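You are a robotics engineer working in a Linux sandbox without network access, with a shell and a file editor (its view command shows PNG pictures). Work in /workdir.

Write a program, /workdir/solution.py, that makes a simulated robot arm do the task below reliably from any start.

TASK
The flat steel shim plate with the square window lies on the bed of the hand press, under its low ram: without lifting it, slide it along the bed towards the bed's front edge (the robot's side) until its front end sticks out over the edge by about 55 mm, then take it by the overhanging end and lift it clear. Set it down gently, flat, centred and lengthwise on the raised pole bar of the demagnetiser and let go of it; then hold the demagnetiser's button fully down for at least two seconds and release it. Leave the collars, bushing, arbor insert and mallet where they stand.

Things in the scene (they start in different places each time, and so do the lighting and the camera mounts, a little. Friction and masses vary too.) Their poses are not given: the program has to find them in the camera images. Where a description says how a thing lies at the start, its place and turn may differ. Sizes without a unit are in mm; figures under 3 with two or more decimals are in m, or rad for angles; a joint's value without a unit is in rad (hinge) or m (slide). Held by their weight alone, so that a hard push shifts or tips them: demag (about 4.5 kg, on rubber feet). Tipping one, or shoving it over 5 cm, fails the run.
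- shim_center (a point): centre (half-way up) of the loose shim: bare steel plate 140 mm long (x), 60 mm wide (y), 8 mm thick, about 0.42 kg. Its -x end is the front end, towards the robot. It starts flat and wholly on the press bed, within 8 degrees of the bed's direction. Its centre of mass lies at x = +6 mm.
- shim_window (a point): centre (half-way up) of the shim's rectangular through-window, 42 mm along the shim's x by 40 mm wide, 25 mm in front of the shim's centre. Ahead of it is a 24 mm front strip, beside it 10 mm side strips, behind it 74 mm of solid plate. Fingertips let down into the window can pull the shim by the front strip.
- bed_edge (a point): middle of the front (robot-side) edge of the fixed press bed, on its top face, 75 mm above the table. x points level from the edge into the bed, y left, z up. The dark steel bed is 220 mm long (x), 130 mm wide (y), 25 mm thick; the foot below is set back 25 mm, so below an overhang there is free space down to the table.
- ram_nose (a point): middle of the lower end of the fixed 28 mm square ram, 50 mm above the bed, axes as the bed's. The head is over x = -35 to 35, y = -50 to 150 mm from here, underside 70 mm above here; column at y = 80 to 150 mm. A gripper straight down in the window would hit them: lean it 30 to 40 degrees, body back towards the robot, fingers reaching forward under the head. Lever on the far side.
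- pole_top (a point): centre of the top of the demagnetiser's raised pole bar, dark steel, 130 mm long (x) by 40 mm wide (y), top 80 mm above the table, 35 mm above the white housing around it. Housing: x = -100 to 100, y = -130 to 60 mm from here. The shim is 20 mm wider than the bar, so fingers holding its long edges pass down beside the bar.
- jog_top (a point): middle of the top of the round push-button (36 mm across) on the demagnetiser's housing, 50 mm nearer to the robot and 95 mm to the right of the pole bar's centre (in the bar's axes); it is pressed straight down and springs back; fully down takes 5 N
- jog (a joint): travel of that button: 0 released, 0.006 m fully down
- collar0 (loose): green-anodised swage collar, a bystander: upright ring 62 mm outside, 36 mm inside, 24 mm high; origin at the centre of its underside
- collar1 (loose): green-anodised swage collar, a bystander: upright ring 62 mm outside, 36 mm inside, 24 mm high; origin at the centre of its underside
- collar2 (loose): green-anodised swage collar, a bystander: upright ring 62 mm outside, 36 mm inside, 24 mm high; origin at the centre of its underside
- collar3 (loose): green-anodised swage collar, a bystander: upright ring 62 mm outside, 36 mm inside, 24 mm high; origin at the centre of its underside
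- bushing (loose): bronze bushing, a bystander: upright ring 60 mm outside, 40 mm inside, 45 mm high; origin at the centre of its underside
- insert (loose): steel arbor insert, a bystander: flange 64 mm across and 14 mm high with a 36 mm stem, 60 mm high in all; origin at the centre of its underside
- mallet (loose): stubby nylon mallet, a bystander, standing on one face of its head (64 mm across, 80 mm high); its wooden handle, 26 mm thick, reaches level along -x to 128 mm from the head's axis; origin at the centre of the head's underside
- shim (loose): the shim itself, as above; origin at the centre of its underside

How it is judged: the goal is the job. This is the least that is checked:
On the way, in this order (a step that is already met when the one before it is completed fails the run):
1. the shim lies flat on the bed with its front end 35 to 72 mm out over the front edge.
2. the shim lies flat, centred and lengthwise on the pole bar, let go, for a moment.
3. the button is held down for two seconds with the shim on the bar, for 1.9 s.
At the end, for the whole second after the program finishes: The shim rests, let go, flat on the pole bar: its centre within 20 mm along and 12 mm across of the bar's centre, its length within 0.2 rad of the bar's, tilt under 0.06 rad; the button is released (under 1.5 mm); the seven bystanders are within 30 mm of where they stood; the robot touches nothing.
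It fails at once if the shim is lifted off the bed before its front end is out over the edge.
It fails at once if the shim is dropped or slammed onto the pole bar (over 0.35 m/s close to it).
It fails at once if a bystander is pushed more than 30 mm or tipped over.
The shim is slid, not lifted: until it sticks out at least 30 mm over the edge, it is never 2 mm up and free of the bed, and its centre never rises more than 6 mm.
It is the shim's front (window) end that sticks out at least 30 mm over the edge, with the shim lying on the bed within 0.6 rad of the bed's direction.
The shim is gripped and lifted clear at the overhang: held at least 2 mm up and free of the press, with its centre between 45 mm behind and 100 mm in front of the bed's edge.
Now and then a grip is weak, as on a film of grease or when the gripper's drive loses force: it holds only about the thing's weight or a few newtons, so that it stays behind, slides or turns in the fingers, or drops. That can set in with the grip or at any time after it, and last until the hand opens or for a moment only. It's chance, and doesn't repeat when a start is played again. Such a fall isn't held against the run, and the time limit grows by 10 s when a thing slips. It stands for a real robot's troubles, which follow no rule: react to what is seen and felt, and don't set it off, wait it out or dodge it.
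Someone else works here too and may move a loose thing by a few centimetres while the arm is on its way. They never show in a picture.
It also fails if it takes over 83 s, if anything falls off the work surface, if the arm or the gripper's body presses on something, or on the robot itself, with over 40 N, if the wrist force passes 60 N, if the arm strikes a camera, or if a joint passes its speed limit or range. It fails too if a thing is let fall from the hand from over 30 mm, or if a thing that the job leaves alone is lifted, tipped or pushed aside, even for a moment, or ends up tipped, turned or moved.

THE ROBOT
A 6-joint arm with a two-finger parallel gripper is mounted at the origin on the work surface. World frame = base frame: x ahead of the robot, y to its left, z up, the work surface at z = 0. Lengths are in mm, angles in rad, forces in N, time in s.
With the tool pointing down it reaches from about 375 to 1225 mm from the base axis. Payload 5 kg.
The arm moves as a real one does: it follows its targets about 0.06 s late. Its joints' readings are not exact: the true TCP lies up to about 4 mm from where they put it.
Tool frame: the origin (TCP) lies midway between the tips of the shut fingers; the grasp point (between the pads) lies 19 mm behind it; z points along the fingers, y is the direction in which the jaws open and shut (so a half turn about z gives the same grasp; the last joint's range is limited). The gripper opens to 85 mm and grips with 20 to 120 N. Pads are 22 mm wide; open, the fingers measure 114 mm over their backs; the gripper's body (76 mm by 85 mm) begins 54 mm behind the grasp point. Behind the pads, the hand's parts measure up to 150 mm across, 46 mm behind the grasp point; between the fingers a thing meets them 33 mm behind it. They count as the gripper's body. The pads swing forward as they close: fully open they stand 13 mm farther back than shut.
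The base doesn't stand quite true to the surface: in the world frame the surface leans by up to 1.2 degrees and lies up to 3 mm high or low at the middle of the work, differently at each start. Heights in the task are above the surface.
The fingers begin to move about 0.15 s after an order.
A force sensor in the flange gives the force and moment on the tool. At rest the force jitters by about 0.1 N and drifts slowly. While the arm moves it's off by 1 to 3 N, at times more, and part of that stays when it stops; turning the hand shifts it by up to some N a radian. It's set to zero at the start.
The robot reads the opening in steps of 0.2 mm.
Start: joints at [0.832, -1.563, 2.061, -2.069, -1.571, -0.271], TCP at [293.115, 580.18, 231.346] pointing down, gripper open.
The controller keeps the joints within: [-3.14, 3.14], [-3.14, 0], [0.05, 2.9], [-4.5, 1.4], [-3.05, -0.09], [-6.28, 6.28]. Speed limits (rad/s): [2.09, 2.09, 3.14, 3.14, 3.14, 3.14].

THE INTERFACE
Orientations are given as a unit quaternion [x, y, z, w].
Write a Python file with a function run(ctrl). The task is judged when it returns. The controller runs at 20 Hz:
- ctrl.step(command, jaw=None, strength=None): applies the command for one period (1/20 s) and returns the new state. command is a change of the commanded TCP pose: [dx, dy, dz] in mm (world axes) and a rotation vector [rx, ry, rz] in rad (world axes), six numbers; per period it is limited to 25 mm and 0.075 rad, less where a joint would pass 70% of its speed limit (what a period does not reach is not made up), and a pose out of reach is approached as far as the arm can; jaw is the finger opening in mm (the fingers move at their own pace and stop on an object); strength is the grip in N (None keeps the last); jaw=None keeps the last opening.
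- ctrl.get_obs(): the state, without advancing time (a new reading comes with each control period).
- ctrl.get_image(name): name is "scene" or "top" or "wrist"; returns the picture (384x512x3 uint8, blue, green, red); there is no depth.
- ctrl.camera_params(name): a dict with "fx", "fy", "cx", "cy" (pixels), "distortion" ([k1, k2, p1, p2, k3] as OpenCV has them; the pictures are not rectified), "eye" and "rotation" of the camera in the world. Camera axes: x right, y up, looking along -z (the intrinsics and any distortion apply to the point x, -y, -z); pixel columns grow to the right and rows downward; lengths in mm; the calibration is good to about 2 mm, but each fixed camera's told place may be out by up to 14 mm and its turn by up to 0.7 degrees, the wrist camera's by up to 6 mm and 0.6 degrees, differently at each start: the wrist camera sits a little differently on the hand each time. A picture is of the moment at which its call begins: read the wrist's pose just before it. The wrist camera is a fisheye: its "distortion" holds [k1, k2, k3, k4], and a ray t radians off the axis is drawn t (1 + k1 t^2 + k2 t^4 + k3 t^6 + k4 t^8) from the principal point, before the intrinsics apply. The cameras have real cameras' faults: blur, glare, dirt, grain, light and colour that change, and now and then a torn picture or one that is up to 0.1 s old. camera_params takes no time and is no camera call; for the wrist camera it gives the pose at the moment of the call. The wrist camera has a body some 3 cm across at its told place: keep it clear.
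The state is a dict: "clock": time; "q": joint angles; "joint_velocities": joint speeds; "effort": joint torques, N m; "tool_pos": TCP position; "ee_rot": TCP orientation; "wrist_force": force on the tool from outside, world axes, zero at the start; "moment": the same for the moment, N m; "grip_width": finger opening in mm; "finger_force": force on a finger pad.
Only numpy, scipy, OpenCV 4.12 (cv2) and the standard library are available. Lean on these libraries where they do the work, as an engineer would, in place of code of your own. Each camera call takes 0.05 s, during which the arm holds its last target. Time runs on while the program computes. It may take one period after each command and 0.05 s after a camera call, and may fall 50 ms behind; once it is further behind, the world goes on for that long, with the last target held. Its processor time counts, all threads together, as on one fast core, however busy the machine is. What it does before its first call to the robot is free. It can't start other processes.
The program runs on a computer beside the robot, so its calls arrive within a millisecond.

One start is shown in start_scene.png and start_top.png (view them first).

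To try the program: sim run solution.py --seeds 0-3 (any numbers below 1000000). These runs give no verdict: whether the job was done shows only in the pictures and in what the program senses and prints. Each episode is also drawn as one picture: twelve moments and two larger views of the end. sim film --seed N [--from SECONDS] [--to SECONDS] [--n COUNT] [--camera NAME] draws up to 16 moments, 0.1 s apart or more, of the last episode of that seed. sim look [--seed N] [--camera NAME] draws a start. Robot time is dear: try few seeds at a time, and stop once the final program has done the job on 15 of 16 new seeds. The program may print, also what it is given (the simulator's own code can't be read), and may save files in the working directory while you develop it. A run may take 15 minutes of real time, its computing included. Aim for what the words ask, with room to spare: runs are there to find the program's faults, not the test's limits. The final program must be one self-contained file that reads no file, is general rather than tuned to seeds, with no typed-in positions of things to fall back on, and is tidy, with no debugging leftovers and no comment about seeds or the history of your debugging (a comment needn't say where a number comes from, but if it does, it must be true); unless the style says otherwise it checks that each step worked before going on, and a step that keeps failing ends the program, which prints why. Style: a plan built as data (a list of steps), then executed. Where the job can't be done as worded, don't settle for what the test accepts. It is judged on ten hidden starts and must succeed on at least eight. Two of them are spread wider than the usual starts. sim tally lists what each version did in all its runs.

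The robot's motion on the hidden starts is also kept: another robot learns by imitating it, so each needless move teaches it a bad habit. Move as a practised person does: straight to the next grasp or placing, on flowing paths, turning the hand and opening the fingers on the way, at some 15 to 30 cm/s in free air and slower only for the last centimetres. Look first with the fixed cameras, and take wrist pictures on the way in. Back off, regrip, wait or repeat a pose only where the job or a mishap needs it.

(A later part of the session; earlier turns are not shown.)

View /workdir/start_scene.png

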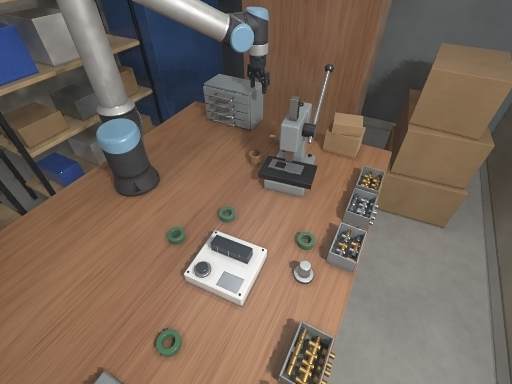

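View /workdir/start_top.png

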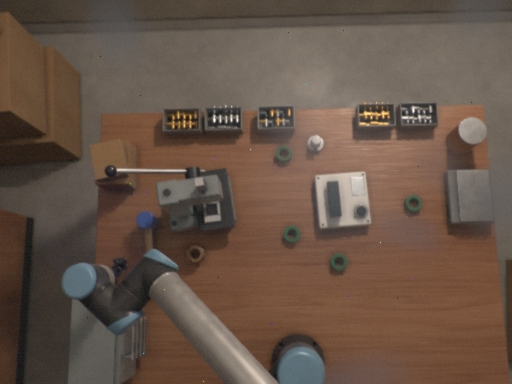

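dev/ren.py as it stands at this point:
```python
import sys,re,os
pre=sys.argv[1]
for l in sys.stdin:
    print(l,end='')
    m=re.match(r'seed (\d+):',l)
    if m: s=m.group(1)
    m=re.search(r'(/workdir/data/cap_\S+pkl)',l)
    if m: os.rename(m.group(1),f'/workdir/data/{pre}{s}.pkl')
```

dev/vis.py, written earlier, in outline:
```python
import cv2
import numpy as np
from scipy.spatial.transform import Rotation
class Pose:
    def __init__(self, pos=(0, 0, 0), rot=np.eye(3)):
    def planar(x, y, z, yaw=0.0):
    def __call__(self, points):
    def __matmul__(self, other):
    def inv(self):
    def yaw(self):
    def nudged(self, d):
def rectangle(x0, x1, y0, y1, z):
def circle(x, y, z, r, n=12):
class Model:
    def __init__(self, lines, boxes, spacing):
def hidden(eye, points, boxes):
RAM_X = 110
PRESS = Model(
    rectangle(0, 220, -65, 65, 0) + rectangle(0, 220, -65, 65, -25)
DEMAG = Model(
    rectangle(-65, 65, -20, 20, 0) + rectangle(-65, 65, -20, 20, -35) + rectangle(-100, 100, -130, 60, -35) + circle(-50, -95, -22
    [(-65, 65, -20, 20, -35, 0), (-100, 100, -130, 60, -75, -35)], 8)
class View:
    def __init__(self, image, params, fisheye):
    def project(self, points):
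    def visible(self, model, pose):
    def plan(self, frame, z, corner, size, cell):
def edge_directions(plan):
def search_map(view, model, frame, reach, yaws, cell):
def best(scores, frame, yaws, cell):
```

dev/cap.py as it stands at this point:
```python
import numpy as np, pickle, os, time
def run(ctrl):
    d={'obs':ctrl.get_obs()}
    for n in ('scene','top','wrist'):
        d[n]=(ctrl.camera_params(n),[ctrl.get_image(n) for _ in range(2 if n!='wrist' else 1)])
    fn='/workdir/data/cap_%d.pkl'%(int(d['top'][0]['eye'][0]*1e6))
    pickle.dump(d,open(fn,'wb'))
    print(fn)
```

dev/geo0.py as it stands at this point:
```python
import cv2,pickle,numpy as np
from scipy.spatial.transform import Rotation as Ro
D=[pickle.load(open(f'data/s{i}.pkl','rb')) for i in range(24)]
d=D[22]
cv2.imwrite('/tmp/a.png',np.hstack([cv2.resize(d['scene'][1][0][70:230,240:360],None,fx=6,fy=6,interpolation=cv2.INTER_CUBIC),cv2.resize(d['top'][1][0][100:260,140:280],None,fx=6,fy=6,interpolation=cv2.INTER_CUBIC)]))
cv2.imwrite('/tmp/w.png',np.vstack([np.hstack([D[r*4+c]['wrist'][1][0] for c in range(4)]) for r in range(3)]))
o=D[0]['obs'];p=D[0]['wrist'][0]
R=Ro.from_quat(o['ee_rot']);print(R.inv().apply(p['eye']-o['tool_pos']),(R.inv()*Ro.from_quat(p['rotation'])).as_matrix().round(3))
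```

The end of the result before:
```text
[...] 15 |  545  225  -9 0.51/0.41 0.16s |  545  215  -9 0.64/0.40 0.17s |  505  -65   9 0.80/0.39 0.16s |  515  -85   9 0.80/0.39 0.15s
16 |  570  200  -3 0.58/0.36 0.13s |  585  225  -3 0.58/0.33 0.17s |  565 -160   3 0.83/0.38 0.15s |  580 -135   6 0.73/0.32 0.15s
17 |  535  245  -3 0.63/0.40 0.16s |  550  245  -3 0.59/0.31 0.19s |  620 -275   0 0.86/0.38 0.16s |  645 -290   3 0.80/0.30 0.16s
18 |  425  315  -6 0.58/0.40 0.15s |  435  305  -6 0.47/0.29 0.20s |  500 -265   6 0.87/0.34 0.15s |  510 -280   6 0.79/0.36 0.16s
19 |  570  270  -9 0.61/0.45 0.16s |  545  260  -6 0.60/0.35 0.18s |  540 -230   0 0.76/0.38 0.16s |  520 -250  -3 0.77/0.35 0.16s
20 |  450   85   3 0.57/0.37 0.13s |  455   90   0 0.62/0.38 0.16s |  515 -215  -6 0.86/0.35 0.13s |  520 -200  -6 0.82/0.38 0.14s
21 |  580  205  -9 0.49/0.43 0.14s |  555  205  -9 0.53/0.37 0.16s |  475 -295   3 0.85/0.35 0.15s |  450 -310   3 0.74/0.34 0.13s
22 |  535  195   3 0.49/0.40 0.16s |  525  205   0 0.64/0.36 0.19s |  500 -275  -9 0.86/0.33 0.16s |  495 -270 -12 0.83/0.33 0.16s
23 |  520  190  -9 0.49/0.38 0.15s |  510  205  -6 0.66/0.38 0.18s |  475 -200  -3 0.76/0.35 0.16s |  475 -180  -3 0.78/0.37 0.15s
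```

```bash
cd /workdir; cat > dev/exp1.py <<'E'
import pickle
exec(open('/workdir/dev/vis.py').read())
def tool_rot(yaw,lean):
    return Rotation.from_euler('ZYX',[yaw,-lean,np.pi])
def run(ctrl):
    log=[];pics=[]
    o=ctrl.get_obs()
    def snap(n):
        p=ctrl.camera_params(n);ob=ctrl.get_obs();im=ctrl.get_image(n);pics.append((n,p,ob,im));return View(im,p,n=='wrist')
    snap('wrist');vs=[snap('top'),snap('scene')]
    res=[]
    for M,z in ((PRESS,75),(DEMAG,80)):
        yaws=np.radians(np.arange(-21,22,3.)); fr=Pose((600,0,z))
        r=[best(search_map(v,M,fr,(300,550),yaws,5),fr,yaws,5)[0] for v in vs]
        res.append(Pose.planar(*(r[0].pos+r[1].pos)/2,(r[0].yaw+r[1].yaw)/2))
    bed,dm=res
    R=Rotation.from_quat(o['ee_rot']);x=R.as_matrix()[:,0]
    cur=np.r_[o['tool_pos'],np.arctan2(x[1],x[0]),0]
    def go(p,yaw,lean,T,jaw=None,at=()):
        nonlocal cur
        a=cur.copy();b=np.r_[p,yaw,np.radians(lean)];n=int(T*20)
        for i in range(1,n+4):
            s=min(1,i/n);s=s**3*(10-15*s+6*s*s);nx=a+(b-a)*s
            ob=ctrl.step(np.r_[nx[:3]-cur[:3],(tool_rot(*nx[3:])*tool_rot(*cur[3:]).inv()).as_rotvec()],jaw=jaw);cur=nx;log.append((cur,ob))
            if i in at: snap('wrist')
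        snap('wrist')
    go(bed((-50,0,90)),bed.yaw,40,2.4,0,(32,38))
    go(bed((30,0,40)),bed.yaw,40,0.8)
    go(bed((-25,0,40)),bed.yaw,30,0.8,78)
    go(dm((-35,0,35)),dm.yaw,30,2.4,60,(26,32,38))
    go(dm((-50,-95,30)),dm.yaw,0,1.2,0)
    fn='/workdir/data/cap_%d.pkl'%int(pics[1][1]['eye'][0]*1e6)
    pickle.dump(dict(log=log,pics=pics,bed=(bed.pos,bed.rot),dm=(dm.pos,dm.rot)),open(fn,'wb'));print(fn)
E
sim run dev/exp1.py --seeds 0-3 | python3 dev/ren.py e; python3 -c "
import cv2,pickle,numpy as np
D=[pickle.load(open(f'data/e{i}.pkl','rb')) for i in range(4)]
cv2.imwrite('/tmp/a.png',np.vstack([np.hstack([d['pics'][k][3] for d in D]) for k in (3,5,6,7)]))
cv2.imwrite('/tmp/b.png',np.vstack([np.hstack([d['pics'][k][3] for d in D]) for k in (8,10,11,12)]))
np.set_printoptions(precision=2,suppress=True,linewidth=200)
for c,o in D[0]['log'][::3]: print(round(o['clock'],2),o['tool_pos']-c[:3],o['wrist_force'],o['moment'],round(o['grip_width'],1),round(o['finger_force'],1),o['q'])
"
```

View /tmp/a.png

View /tmp/b.png

```text
seed 0: ran (10.37 s, 0.07 s of it while the program computed)
  peaks (forces smoothed over 0.04 s; joint_speed as a share of its limit): {'wrist_N': 5.92, 'joint_speed': 0.63}
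  printed:
    /workdir/data/cap_268668953.pkl
seed 1: ran (10.35 s, 0.05 s of it while the program computed)
  peaks (forces smoothed over 0.04 s; joint_speed as a share of its limit): {'wrist_N': 5.73, 'joint_speed': 0.7}
  printed:
    /workdir/data/cap_271012467.pkl
seed 2: ran (10.37 s, 0.07 s of it while the program computed)
  peaks (forces smoothed over 0.04 s; joint_speed as a share of its limit): {'wrist_N': 5.3, 'joint_speed': 0.37}; upsets: ['demag was moved 19 mm at 6.5 s']
  printed:
    /workdir/data/cap_252588428.pkl
seed 3: ran (10.3 s)
  peaks (forces smoothed over 0.04 s; joint_speed as a share of its limit): {'wrist_N': 4.95, 'joint_speed': 0.62}; upsets: ['demag was moved 25 mm at 3.5 s']
  printed:
    /workdir/data/cap_234628412.pkl
seed 0 drawn, picture: /workdir/pics/film_28_0.png
seed 1 drawn, picture: /workdir/pics/film_28_1.png
seed 2 drawn, picture: /workdir/pics/film_28_2.png
seed 3 drawn, picture: /workdir/pics/film_28_3.png
4 run
0.27 [0.   0.03 0.01] [-0.   -0.16 -0.07] [0.01 0.   0.  ] 85.5 0.0 [ 0.83 -1.56  2.06 -2.07 -1.57 -0.27]
0.42 [-0.22  1.02  0.21] [-0.51  0.28  0.01] [0.04 0.   0.01] 79.9 0.0 [ 0.83 -1.56  2.06 -2.07 -1.57 -0.27]
0.57 [-0.8   3.1   0.51] [-0.08  1.04 -0.97] [ 0.06  0.02 -0.01] 59.0 0.0 [ 0.82 -1.57  2.08 -2.08 -1.57 -0.26]
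0.72 [-1.41  5.83  1.09] [-0.24  0.71  0.12] [0.04 0.01 0.01] 36.2 0.0 [ 0.8  -1.6   2.11 -2.12 -1.56 -0.24]
0.87 [-2.1   8.6   1.61] [ 0.65  0.14 -0.15] [-0.04  0.05  0.  ] 12.3 0.0 [ 0.77 -1.63  2.16 -2.17 -1.56 -0.2 ]
1.02 [-2.73 11.08  2.08] [2.49 0.37 0.73] [-0.13  0.1   0.  ] 0.0 0.0 [ 0.72 -1.68  2.23 -2.24 -1.55 -0.15]
1.17 [-3.23 13.    2.44] [ 2.83 -0.33  0.77] [-0.24  0.19 -0.03] 0.0 0.0 [ 0.66 -1.74  2.32 -2.34 -1.55 -0.09]
1.32 [-3.57 14.17  2.64] [ 1.8  -1.1   1.18] [-0.32  0.32 -0.05] 0.0 0.0 [ 0.6  -1.81  2.41 -2.44 -1.57 -0.02]
1.47 [-3.7  14.48  2.65] [ 3.96 -2.13  2.33] [-0.37  0.48 -0.07] 0.0 0.0 [ 0.53 -1.86  2.5  -2.55 -1.59  0.05]
1.62 [-3.61 13.91  2.5 ] [ 3.94 -2.53  3.88] [-0.37  0.63 -0.11] 0.0 0.0 [ 0.46 -1.91  2.58 -2.67 -1.63  0.12]
1.77 [-3.3  12.5   2.19] [ 4.25 -2.68  2.58] [-0.31  0.8  -0.14] 0.0 0.0 [ 0.4  -1.93  2.65 -2.78 -1.67  0.19]
1.97 [-2.47 10.35  2.07] [ 5.92 -4.7   4.47] [-0.09  0.83 -0.09] 0.0 0.0 [ 0.36 -1.93  2.7  -2.89 -1.72  0.24]
2.12 [-2.11  7.84  1.34] [ 4.   -5.64  4.9 ] [-0.1   1.01 -0.18] 0.0 0.0 [ 0.32 -1.92  2.74 -2.99 -1.77  0.28]
2.32 [-1.3   4.99  0.88] [ 4.68 -4.65  5.67] [ 0.02  1.   -0.14] 0.0 0.0 [ 0.3  -1.9   2.76 -3.06 -1.81  0.31]
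2.47 [-0.7   2.5   0.37] [ 4.89 -5.68  4.59] [ 0.04  1.08 -0.18] 0.0 0.0 [ 0.28 -1.88  2.78 -3.11 -1.83  0.33]
2.62 [-0.21  0.61 -0.  ] [ 4.96 -5.97  4.53] [ 0.08  1.07 -0.17] 0.0 0.0 [ 0.28 -1.87  2.78 -3.13 -1.84  0.34]
2.77 [-0.01 -0.02 -0.01] [ 4.96 -5.5   4.57] [ 0.1   1.07 -0.16] 0.0 0.0 [ 0.28 -1.87  2.78 -3.14 -1.84  0.34]
2.97 [-0.15  0.02  0.08] [ 4.61 -5.72  5.12] [ 0.09  1.08 -0.16] 0.0 0.0 [ 0.28 -1.87  2.78 -3.14 -1.84  0.34]
3.12 [-4.11  0.72  2.7 ] [ 4.04 -6.11  4.97] [ 0.1   1.14 -0.17] 0.0 0.0 [ 0.27 -1.85  2.78 -3.16 -1.84  0.34]
3.27 [-8.54  1.5   5.68] [ 4.15 -5.97  6.07] [ 0.09  1.12 -0.17] 0.0 0.0 [ 0.24 -1.77  2.78 -3.23 -1.82  0.31]
3.42 [-8.72  1.45  5.7 ] [ 3.89 -6.39  5.19] [ 0.08  1.06 -0.17] 0.0 0.0 [ 0.21 -1.66  2.76 -3.34 -1.8   0.29]
3.57 [-4.49  0.66  2.78] [ 5.52 -7.23  4.38] [ 0.08  1.01 -0.16] 0.0 0.0 [ 0.18 -1.57  2.75 -3.41 -1.79  0.26]
3.72 [-0.14 -0.07 -0.04] [ 4.95 -5.97  4.27] [ 0.09  1.04 -0.15] 0.0 0.0 [ 0.17 -1.54  2.74 -3.44 -1.78  0.26]
3.87 [ 0.03 -0.04 -0.1 ] [ 4.41 -6.21  4.5 ] [ 0.09  1.08 -0.17] 0.0 0.0 [ 0.17 -1.54  2.74 -3.44 -1.78  0.26]
4.07 [ 1.6  -0.24 -0.08] [ 4.99 -5.98  5.43] [ 0.09  1.03 -0.16] 0.0 0.0 [ 0.17 -1.55  2.74 -3.43 -1.78  0.26]
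4.22 [ 5.05 -0.84 -0.24] [ 6.18 -6.79  5.11] [ 0.07  0.97 -0.17] 20.8 0.0 [ 0.18 -1.58  2.74 -3.37 -1.78  0.27]
4.37 [ 6.36 -1.01 -0.16] [ 4.59 -6.09  3.58] [ 0.03  0.95 -0.18] 43.3 0.0 [ 0.18 -1.65  2.74 -3.24 -1.76  0.28]
4.52 [ 4.36 -0.65  0.07] [ 5.12 -6.28  3.5 ] [ 0.02  0.88 -0.16] 65.2 0.0 [ 0.19 -1.72  2.74 -3.12 -1.75  0.29]
4.67 [ 0.95 -0.09  0.23] [ 5.12 -6.88  3.14] [ 0.01  0.84 -0.15] 78.0 0.0 [ 0.19 -1.75  2.74 -3.06 -1.74  0.3 ]
4.82 [0.02 0.03 0.15] [ 5.67 -6.19  3.46] [ 0.01  0.77 -0.15] 78.0 0.0 [ 0.19 -1.76  2.74 -3.05 -1.74  0.3 ]
5.02 [0.01 0.22 0.01] [ 5.47 -6.23  3.7 ] [ 0.02  0.78 -0.14] 78.0 0.0 [ 0.19 -1.76  2.74 -3.05 -1.74  0.3 ]
5.17 [-0.12  2.04  0.01] [ 4.81 -6.93  3.43] [ 0.06  0.79 -0.13] 65.4 0.0 [ 0.18 -1.76  2.74 -3.05 -1.74  0.3 ]
5.32 [-0.33  5.05  0.  ] [ 5.53 -5.59  2.7 ] [ 0.08  0.8  -0.12] 60.0 0.0 [ 0.15 -1.77  2.75 -3.05 -1.72  0.27]
5.47 [-0.57  8.56 -0.  ] [ 4.79 -5.44  3.8 ] [ 0.08  0.79 -0.11] 60.0 0.0 [ 0.09 -1.8   2.77 -3.05 -1.69  0.22]
5.62 [-0.81 12.05 -0.01] [ 4.67 -5.17  4.13] [ 0.06  0.8  -0.13] 60.0 0.0 [-0.02 -1.84  2.79 -3.04 -1.64  0.13]
5.77 [-1.03 15.08 -0.04] [ 5.95 -6.61  3.73] [ 0.05  0.8  -0.14] 60.0 0.0 [-0.16 -1.89  2.82 -3.02 -1.57  0.01]
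5.92 [-1.18 17.33 -0.06] [ 6.11 -6.69  4.32] [ 0.03  0.8  -0.16] 60.0 0.0 [-0.34 -1.94  2.84 -2.98 -1.49 -0.15]
6.07 [-1.23 18.54 -0.03] [ 5.28 -5.14  4.34] [ 0.03  0.8  -0.15] 60.0 0.0 [-0.54 -1.99  2.85 -2.93 -1.4  -0.31]
6.22 [-1.21 18.53  0.01] [ 4.87 -8.37  4.23] [ 0.02  0.79 -0.16] 60.0 0.0 [-0.72 -2.    2.84 -2.88 -1.32 -0.47]
6.42 [-1.21 17.83 -0.08] [ 3.8  -5.77  2.67] [ 0.03  0.78 -0.15] 60.0 0.0 [-0.86 -1.96  2.82 -2.85 -1.26 -0.6 ]
6.57 [-0.98 15.19  0.11] [ 4.22 -8.1   3.08] [-0.01  0.77 -0.18] 60.0 0.0 [-0.96 -1.91  2.79 -2.84 -1.22 -0.7 ]
6.77 [-0.88 12.61 -0.06] [ 5.41 -7.39  3.17] [-0.01  0.75 -0.18] 60.0 0.0 [-1.03 -1.85  2.75 -2.84 -1.19 -0.76]
6.92 [-0.58  8.7   0.08] [ 4.33 -6.99  4.34] [-0.03  0.75 -0.2 ] 60.0 0.0 [-1.08 -1.8   2.72 -2.84 -1.18 -0.8 ]
7.12 [-0.39  5.43 -0.03] [ 5.27 -6.35  4.24] [-0.01  0.75 -0.19] 60.0 0.0 [-1.11 -1.77  2.7  -2.84 -1.17 -0.83]
7.27 [-0.14  2.12  0.05] [ 4.95 -6.37  3.37] [ 0.01  0.75 -0.18] 60.0 0.0 [-1.12 -1.75  2.68 -2.84 -1.16 -0.84]
7.42 [-0.01  0.21  0.05] [ 5.06 -6.61  3.33] [ 0.03  0.75 -0.18] 60.0 0.0 [-1.12 -1.75  2.68 -2.84 -1.16 -0.84]
7.57 [-0.   -0.04 -0.  ] [ 5.67 -6.55  3.63] [ 0.06  0.77 -0.15] 60.0 0.0 [-1.12 -1.75  2.68 -2.84 -1.16 -0.84]
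7.77 [ 0.12  0.43 -0.04] [ 5.77 -6.17  3.32] [ 0.09  0.76 -0.13] 60.0 0.0 [-1.12 -1.75  2.68 -2.84 -1.16 -0.84]
7.92 [ 0.82  2.69 -0.1 ] [ 5.39 -4.31  3.53] [ 0.14  0.76 -0.1 ] 46.9 0.0 [-1.12 -1.75  2.67 -2.82 -1.18 -0.85]
8.07 [ 1.78  5.32 -0.05] [ 5.05 -4.97  2.84] [ 0.1   0.65 -0.1 ] 24.2 0.0 [-1.11 -1.74  2.63 -2.75 -1.23 -0.85]
8.22 [2.5  6.88 0.21] [ 5.03 -5.52  2.79] [ 0.02  0.46 -0.11] 1.7 0.0 [-1.09 -1.72  2.57 -2.64 -1.31 -0.85]
8.37 [2.65 6.8  0.42] [ 5.7  -7.8   1.29] [-0.11  0.19 -0.12] 0.0 0.0 [-1.07 -1.68  2.49 -2.52 -1.4  -0.85]
8.52 [2.16 5.12 0.44] [ 5.62 -6.41  0.7 ] [-0.23 -0.02 -0.11] 0.0 0.0 [-1.05 -1.64  2.42 -2.43 -1.49 -0.84]
8.67 [1.23 2.51 0.3 ] [ 6.21 -7.77 -0.47] [-0.28 -0.18 -0.08] 0.0 0.0 [-1.04 -1.61  2.38 -2.36 -1.54 -0.83]
8.82 [0.33 0.27 0.13] [ 5.95 -6.51 -0.73] [-0.26 -0.24 -0.08] 0.0 0.0 [-1.04 -1.6   2.36 -2.33 -1.57 -0.83]
8.97 [ 0.04 -0.07  0.  ] [ 5.82 -6.56  0.1 ] [-0.21 -0.22 -0.08] 0.0 0.0 [-1.04 -1.6   2.36 -2.33 -1.57 -0.83]
```

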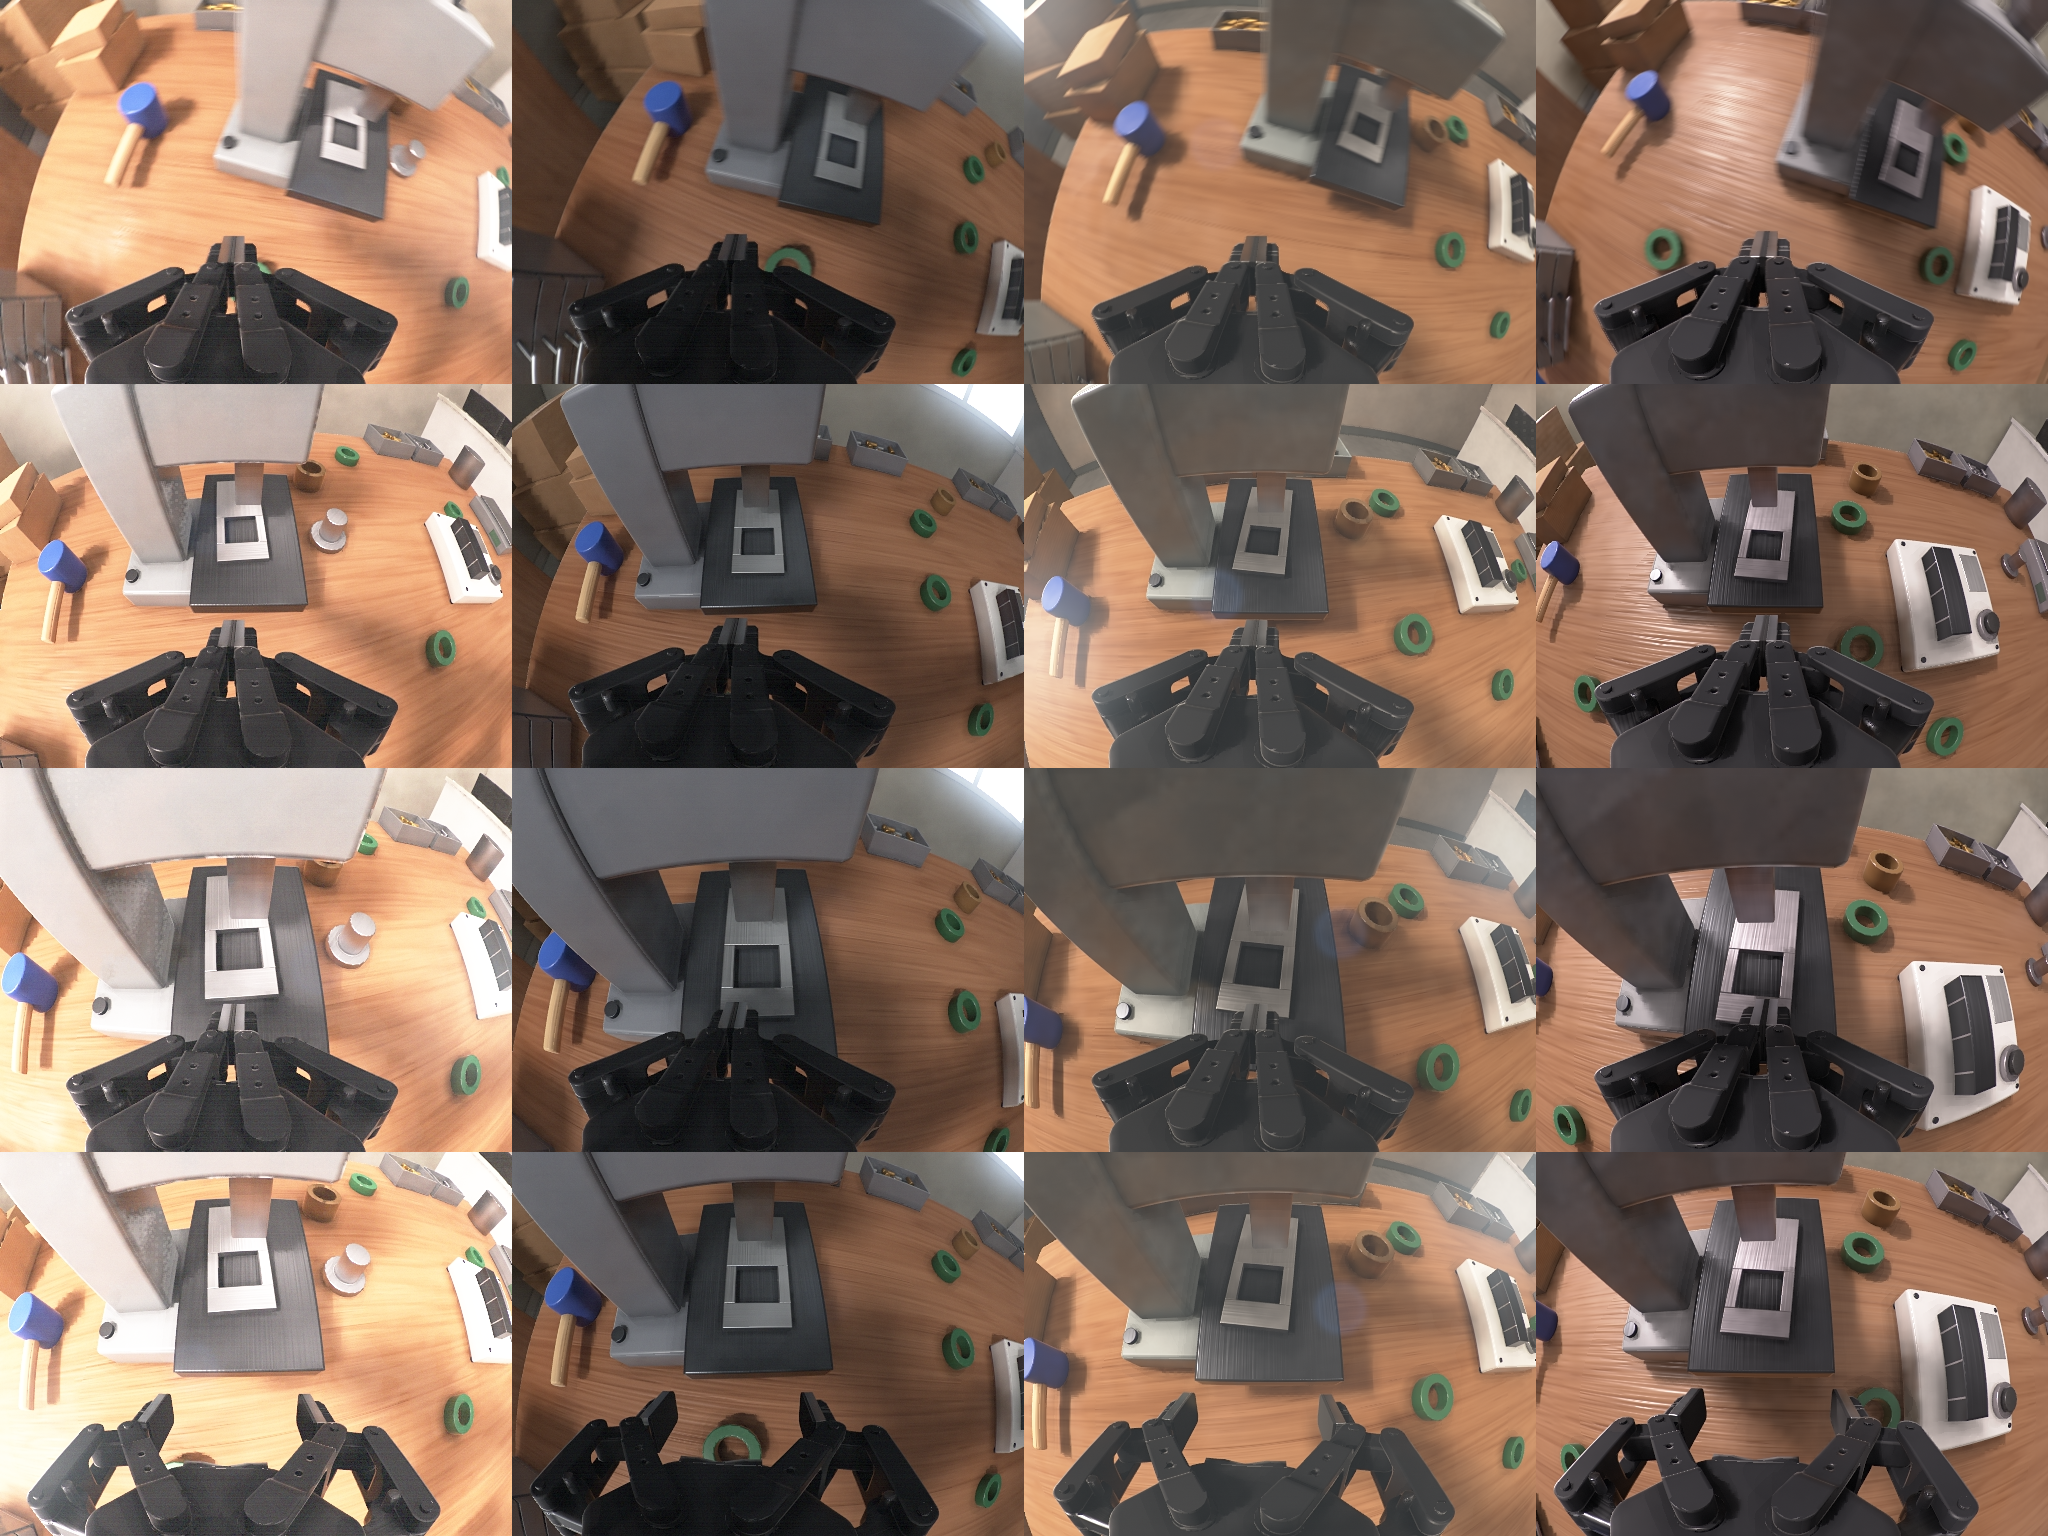

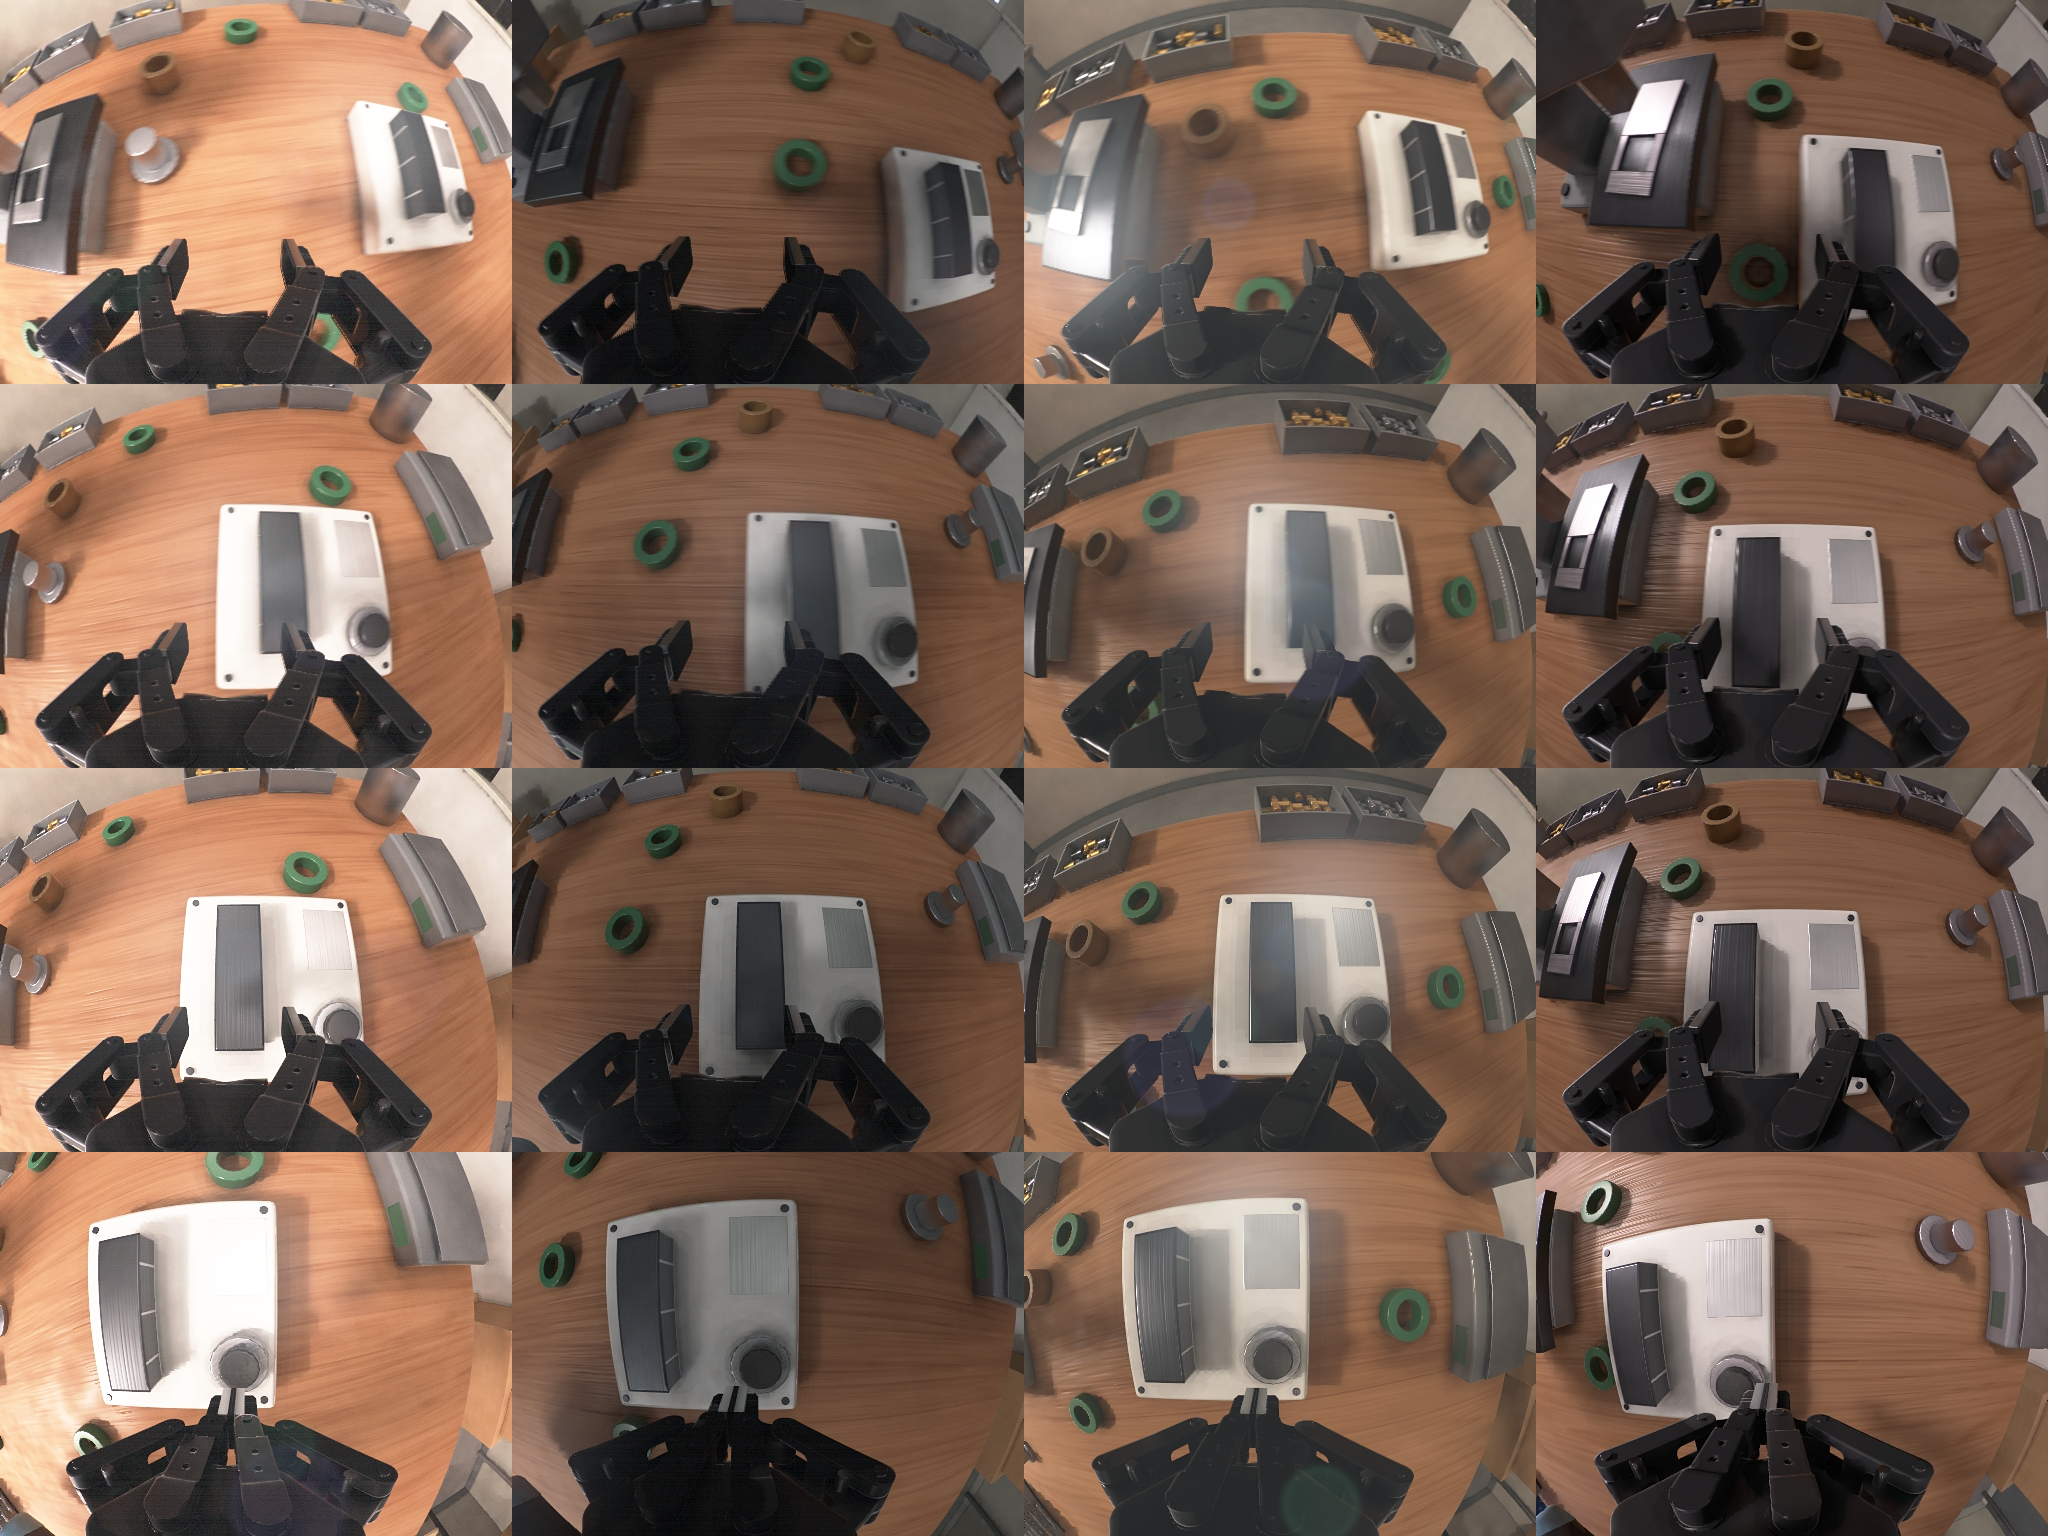

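```bash
cd /workdir; cat > dev/kin.py <<'E'
import pickle,numpy as np
from scipy.optimize import least_squares
from scipy.spatial.transform import Rotation as Ro
def fk(q,p):
    d=[p[0],0,0,p[3],p[4],p[5]];a=[0,-p[1],-p[2],0,0,0];al=[np.pi/2,0,0,np.pi/2,-np.pi/2,0]
    T=np.diag([-1.,-1,1,1]);out=[]
    for i in range(6):
        c,s,ca,sa=np.cos(q[i]),np.sin(q[i]),np.cos(al[i]),np.sin(al[i])
        T=T@np.array([[c,-s*ca,s*sa,a[i]*c],[s,c*ca,-c*sa,a[i]*s],[0,sa,ca,d[i]],[0,0,0,1]]);out.append(T)
    return out
L=[o for i in range(4) for c,o in pickle.load(open(f'/workdir/data/e{i}.pkl','rb'))['log'][::5]]
s=least_squares(lambda p:np.concatenate([fk(o['q'],p)[-1][:3,3]-o['tool_pos'] for o in L]),[180,612,571,174,120,300]);P=s.x
Roff=Ro.from_matrix(fk(L[0]['q'],P)[-1][:3,:3]).inv()*Ro.from_quat(L[0]['ee_rot'])
def ik(pos,yaw,lean):
    R=Ro.from_euler('ZYX',[yaw,-lean,180],degrees=True)
    def f(q):
        T=fk(q,P)[-1];return np.r_[T[:3,3]-pos,300*(R.inv()*Ro.from_matrix(T[:3,:3])*Roff).as_rotvec()]
    s=least_squares(f,[np.arctan2(pos[1],pos[0])-.4,-1.7,2.6,-2.8,-1.57,0]);return s.x,s.cost
if __name__=='__main__':
  print(P.round(2),np.abs(s.fun).max(),Roff.as_rotvec())
  for pos,l in [((500,140,85),35),((500,140,85),40),((470,60,85),35),((470,60,85),30),((440,60,85),30),((410,140,85),10),((370,60,85),10),((370,0,120),10),((400,0,120),10),((400,100,160),20),((380,100,160),25),((350,0,10),0),((420,0,120),30)]:
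    q,c=ik(np.array(pos,float),0,l);print(pos,l,q.round(2),round(c,2))
E
python3 dev/kin.py
cat >> dev/vis.py <<'E'

from scipy.optimize import least_squares
def edge_points(view, model, pose, reach):
    seen = view.visible(model, pose)
    points = model.points[seen]
    if len(points) < 8: return points, points[:, :2], points[:, :2], np.zeros(len(points)), len(points)
    pixels = view.project(pose(points))
    tangent = view.project(pose(points + model.along[seen])) - pixels
    tangent /= np.linalg.norm(tangent, axis=1, keepdims=True) + 1e-9
    normal = tangent[:, ::-1] * (1, -1)
    across = np.arange(-reach - 1, reach + 1.01, 0.5)
    profile = 0
    for shift in (-1.5, 0, 1.5):
        grid = (pixels + shift * tangent)[:, None] + across[:, None] * normal[:, None]
        profile = profile + cv2.remap(view.image, grid.astype(np.float32), None, cv2.INTER_LINEAR, borderMode=cv2.BORDER_REPLICATE) / 3
    slope = np.linalg.norm(profile[:, 2:] - profile[:, :-2], axis=2)
    across = across[1:-1]
    mid = slope[:, 1:-1]
    peaks = mid * (mid > slope[:, :-2]) * (mid >= slope[:, 2:])
    k = (peaks * np.exp(-0.5 * (across[1:-1] / reach) ** 2)).argmax(1)
    rows = np.arange(len(k))
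    a, b, c = (slope[rows, k + i] for i in range(3))
    offset = across[k + 1] + 0.25 * (a - c) / np.minimum(a - 2 * b + c, -1e-6)
    strength = peaks[rows, k]
    inside = ((pixels > 3) & (pixels < np.array(view.image.shape[1::-1]) - 4)).all(1)
    ok = inside & (strength > 0.15)
    return points[ok], (pixels + offset[:, None] * normal)[ok], normal[ok], (strength / (strength + 0.5))[ok], inside.sum()

def refine(view, model, prior, sigma, reaches=(5, 3, 2)):
    sigma = np.array(sigma, float)
    z = np.zeros(6)
    for reach in reaches:
        pose = prior.nudged(z * sigma)
        points, found, normal, weight, count = edge_points(view, model, pose, reach)
        if len(points) < 8: return prior, 0.0
        miss = lambda v: ((view.project(prior.nudged(v * sigma)(points)) - found) * normal).sum(1)
        r0 = miss(z)
        J = np.column_stack([(miss(z + 0.01 * e) - r0) / 0.01 for e in np.eye(6)])
        step = np.zeros(6)
        for scale in np.geomspace(reach / 2, 0.7, 6):
            w = 0.5 * weight / (1 + ((r0 + J @ step) / scale) ** 2) ** 1.5
            step = -np.linalg.solve(J.T @ (J * w[:, None]) + np.eye(6), J.T @ (w * r0) + z)
        z = z + step
    return prior.nudged(z * sigma), (np.abs(r0 + J @ step) < 1).sum() / count

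SHIM = Model(rectangle(-70, 70, -30, 30, 0) + rectangle(-46, -4, -20, 20, 0), [(-70,-46,-30,30,-8,0),(-4,70,-30,30,-8,0),(-46,-4,20,30,-8,0),(-46,-4,-30,-20,-8,0)], 4)
def hand_boxes(width):
    h = width / 2
    tip = -13 * (width / 85) ** 2.5
    side = [(-13, 13, h - 2, h + 15, tip - 40, tip + 2), (-21, 21, h*0.5-1, h + 30, -75, tip - 36),(-21, 21, h*0.3, 56+h*0.5, -90, -55)]
    return [(-39, 39, -45, 45, -130, -71)] + side + [(x0, x1, -y1, -y0, z0, z1) for x0, x1, y0, y1, z0, z1 in side]
def wview(pic):
    n,p,ob,im=pic
    v=View(im,p,True); v.tool=Pose(ob['tool_pos'],Rotation.from_quat(ob['ee_rot']).as_matrix())
    v.occluders=[(v.tool,np.array(hand_boxes(ob['grip_width']),float).reshape(-1,3,2))]
    return v
E
cat > dev/t2.py <<'E'
import sys,pickle,time; sys.path.insert(0,'dev')
from vis import *
def pads(h=42.7,t=-13):
    L=[]
    for s in (1,-1):
        L+=[((11,s*(h+1),t),(11,s*(h+6.5),t)),((8,s*h,t),(-8,s*h,t)),((-11,s*h,t-4),(-11,s*h,t-26)),((11,s*(h+7.5),t-1),(11,s*(h+7.5),t-7))]
    return Model(L,[],1.5)
T=[]
for i in (1,3,7,10):
    d=pickle.load(open(f'data/s{i}.pkl','rb'));v=wview(('wrist',d['wrist'][0],d['obs'],d['wrist'][1][0]));v.occluders=[]
    im=cv2.resize(d['wrist'][1][0],None,fx=6,fy=6,interpolation=cv2.INTER_CUBIC)
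    draw(im,v,pads(),v.tool,(0,255,0),6);T.append(im[220*6:310*6,110*6:360*6])
cv2.imwrite('/tmp/a.png',np.vstack(T))
E
python3 dev/t2.py
```

View /tmp/a.png

```text
[181.   613.   571.   174.   120.   289.95] 3.836930773104541e-13 [ 3.35834057e-17  1.59171193e-16 -1.57079633e+00]
(500, 140, 85) 35 [-0.1  -1.52  2.76 -3.41 -1.51 -0.09] 0.0
(500, 140, 85) 40 [-0.11 -1.43  2.79 -3.62 -1.5  -0.09] 0.0
(470, 60, 85) 35 [-0.4  -1.64  2.86 -3.36 -1.34 -0.33] 0.0
(470, 60, 85) 30 [-0.37 -1.71  2.81 -3.16 -1.39 -0.33] 0.0
(440, 60, 85) 30 [-0.42 -1.8   2.86 -3.12 -1.37 -0.37] 0.0
(410, 140, 85) 10 [-0.1  -1.83  2.67 -2.58 -1.55 -0.1 ] 0.0
(370, 60, 85) 10 [-0.38 -2.03  2.76 -2.46 -1.51 -0.37] 0.0
(370, 0, 120) 10 [-0.58 -2.14  2.71 -2.29 -1.48 -0.57] 0.0
(400, 0, 120) 10 [-0.52 -2.03  2.67 -2.37 -1.48 -0.51] 0.0
(400, 100, 160) 20 [-0.26 -2.14  2.7  -2.47 -1.48 -0.25] 0.0
(380, 100, 160) 25 [-0.31 -2.27  2.78 -2.49 -1.44 -0.28] 0.0
(350, 0, 10) 0 [-0.52 -1.77  2.78 -2.57 -1.57 -0.52] 0.0
(420, 0, 120) 30 [-0.68 -2.13  2.85 -2.72 -1.25 -0.62] 0.0
```

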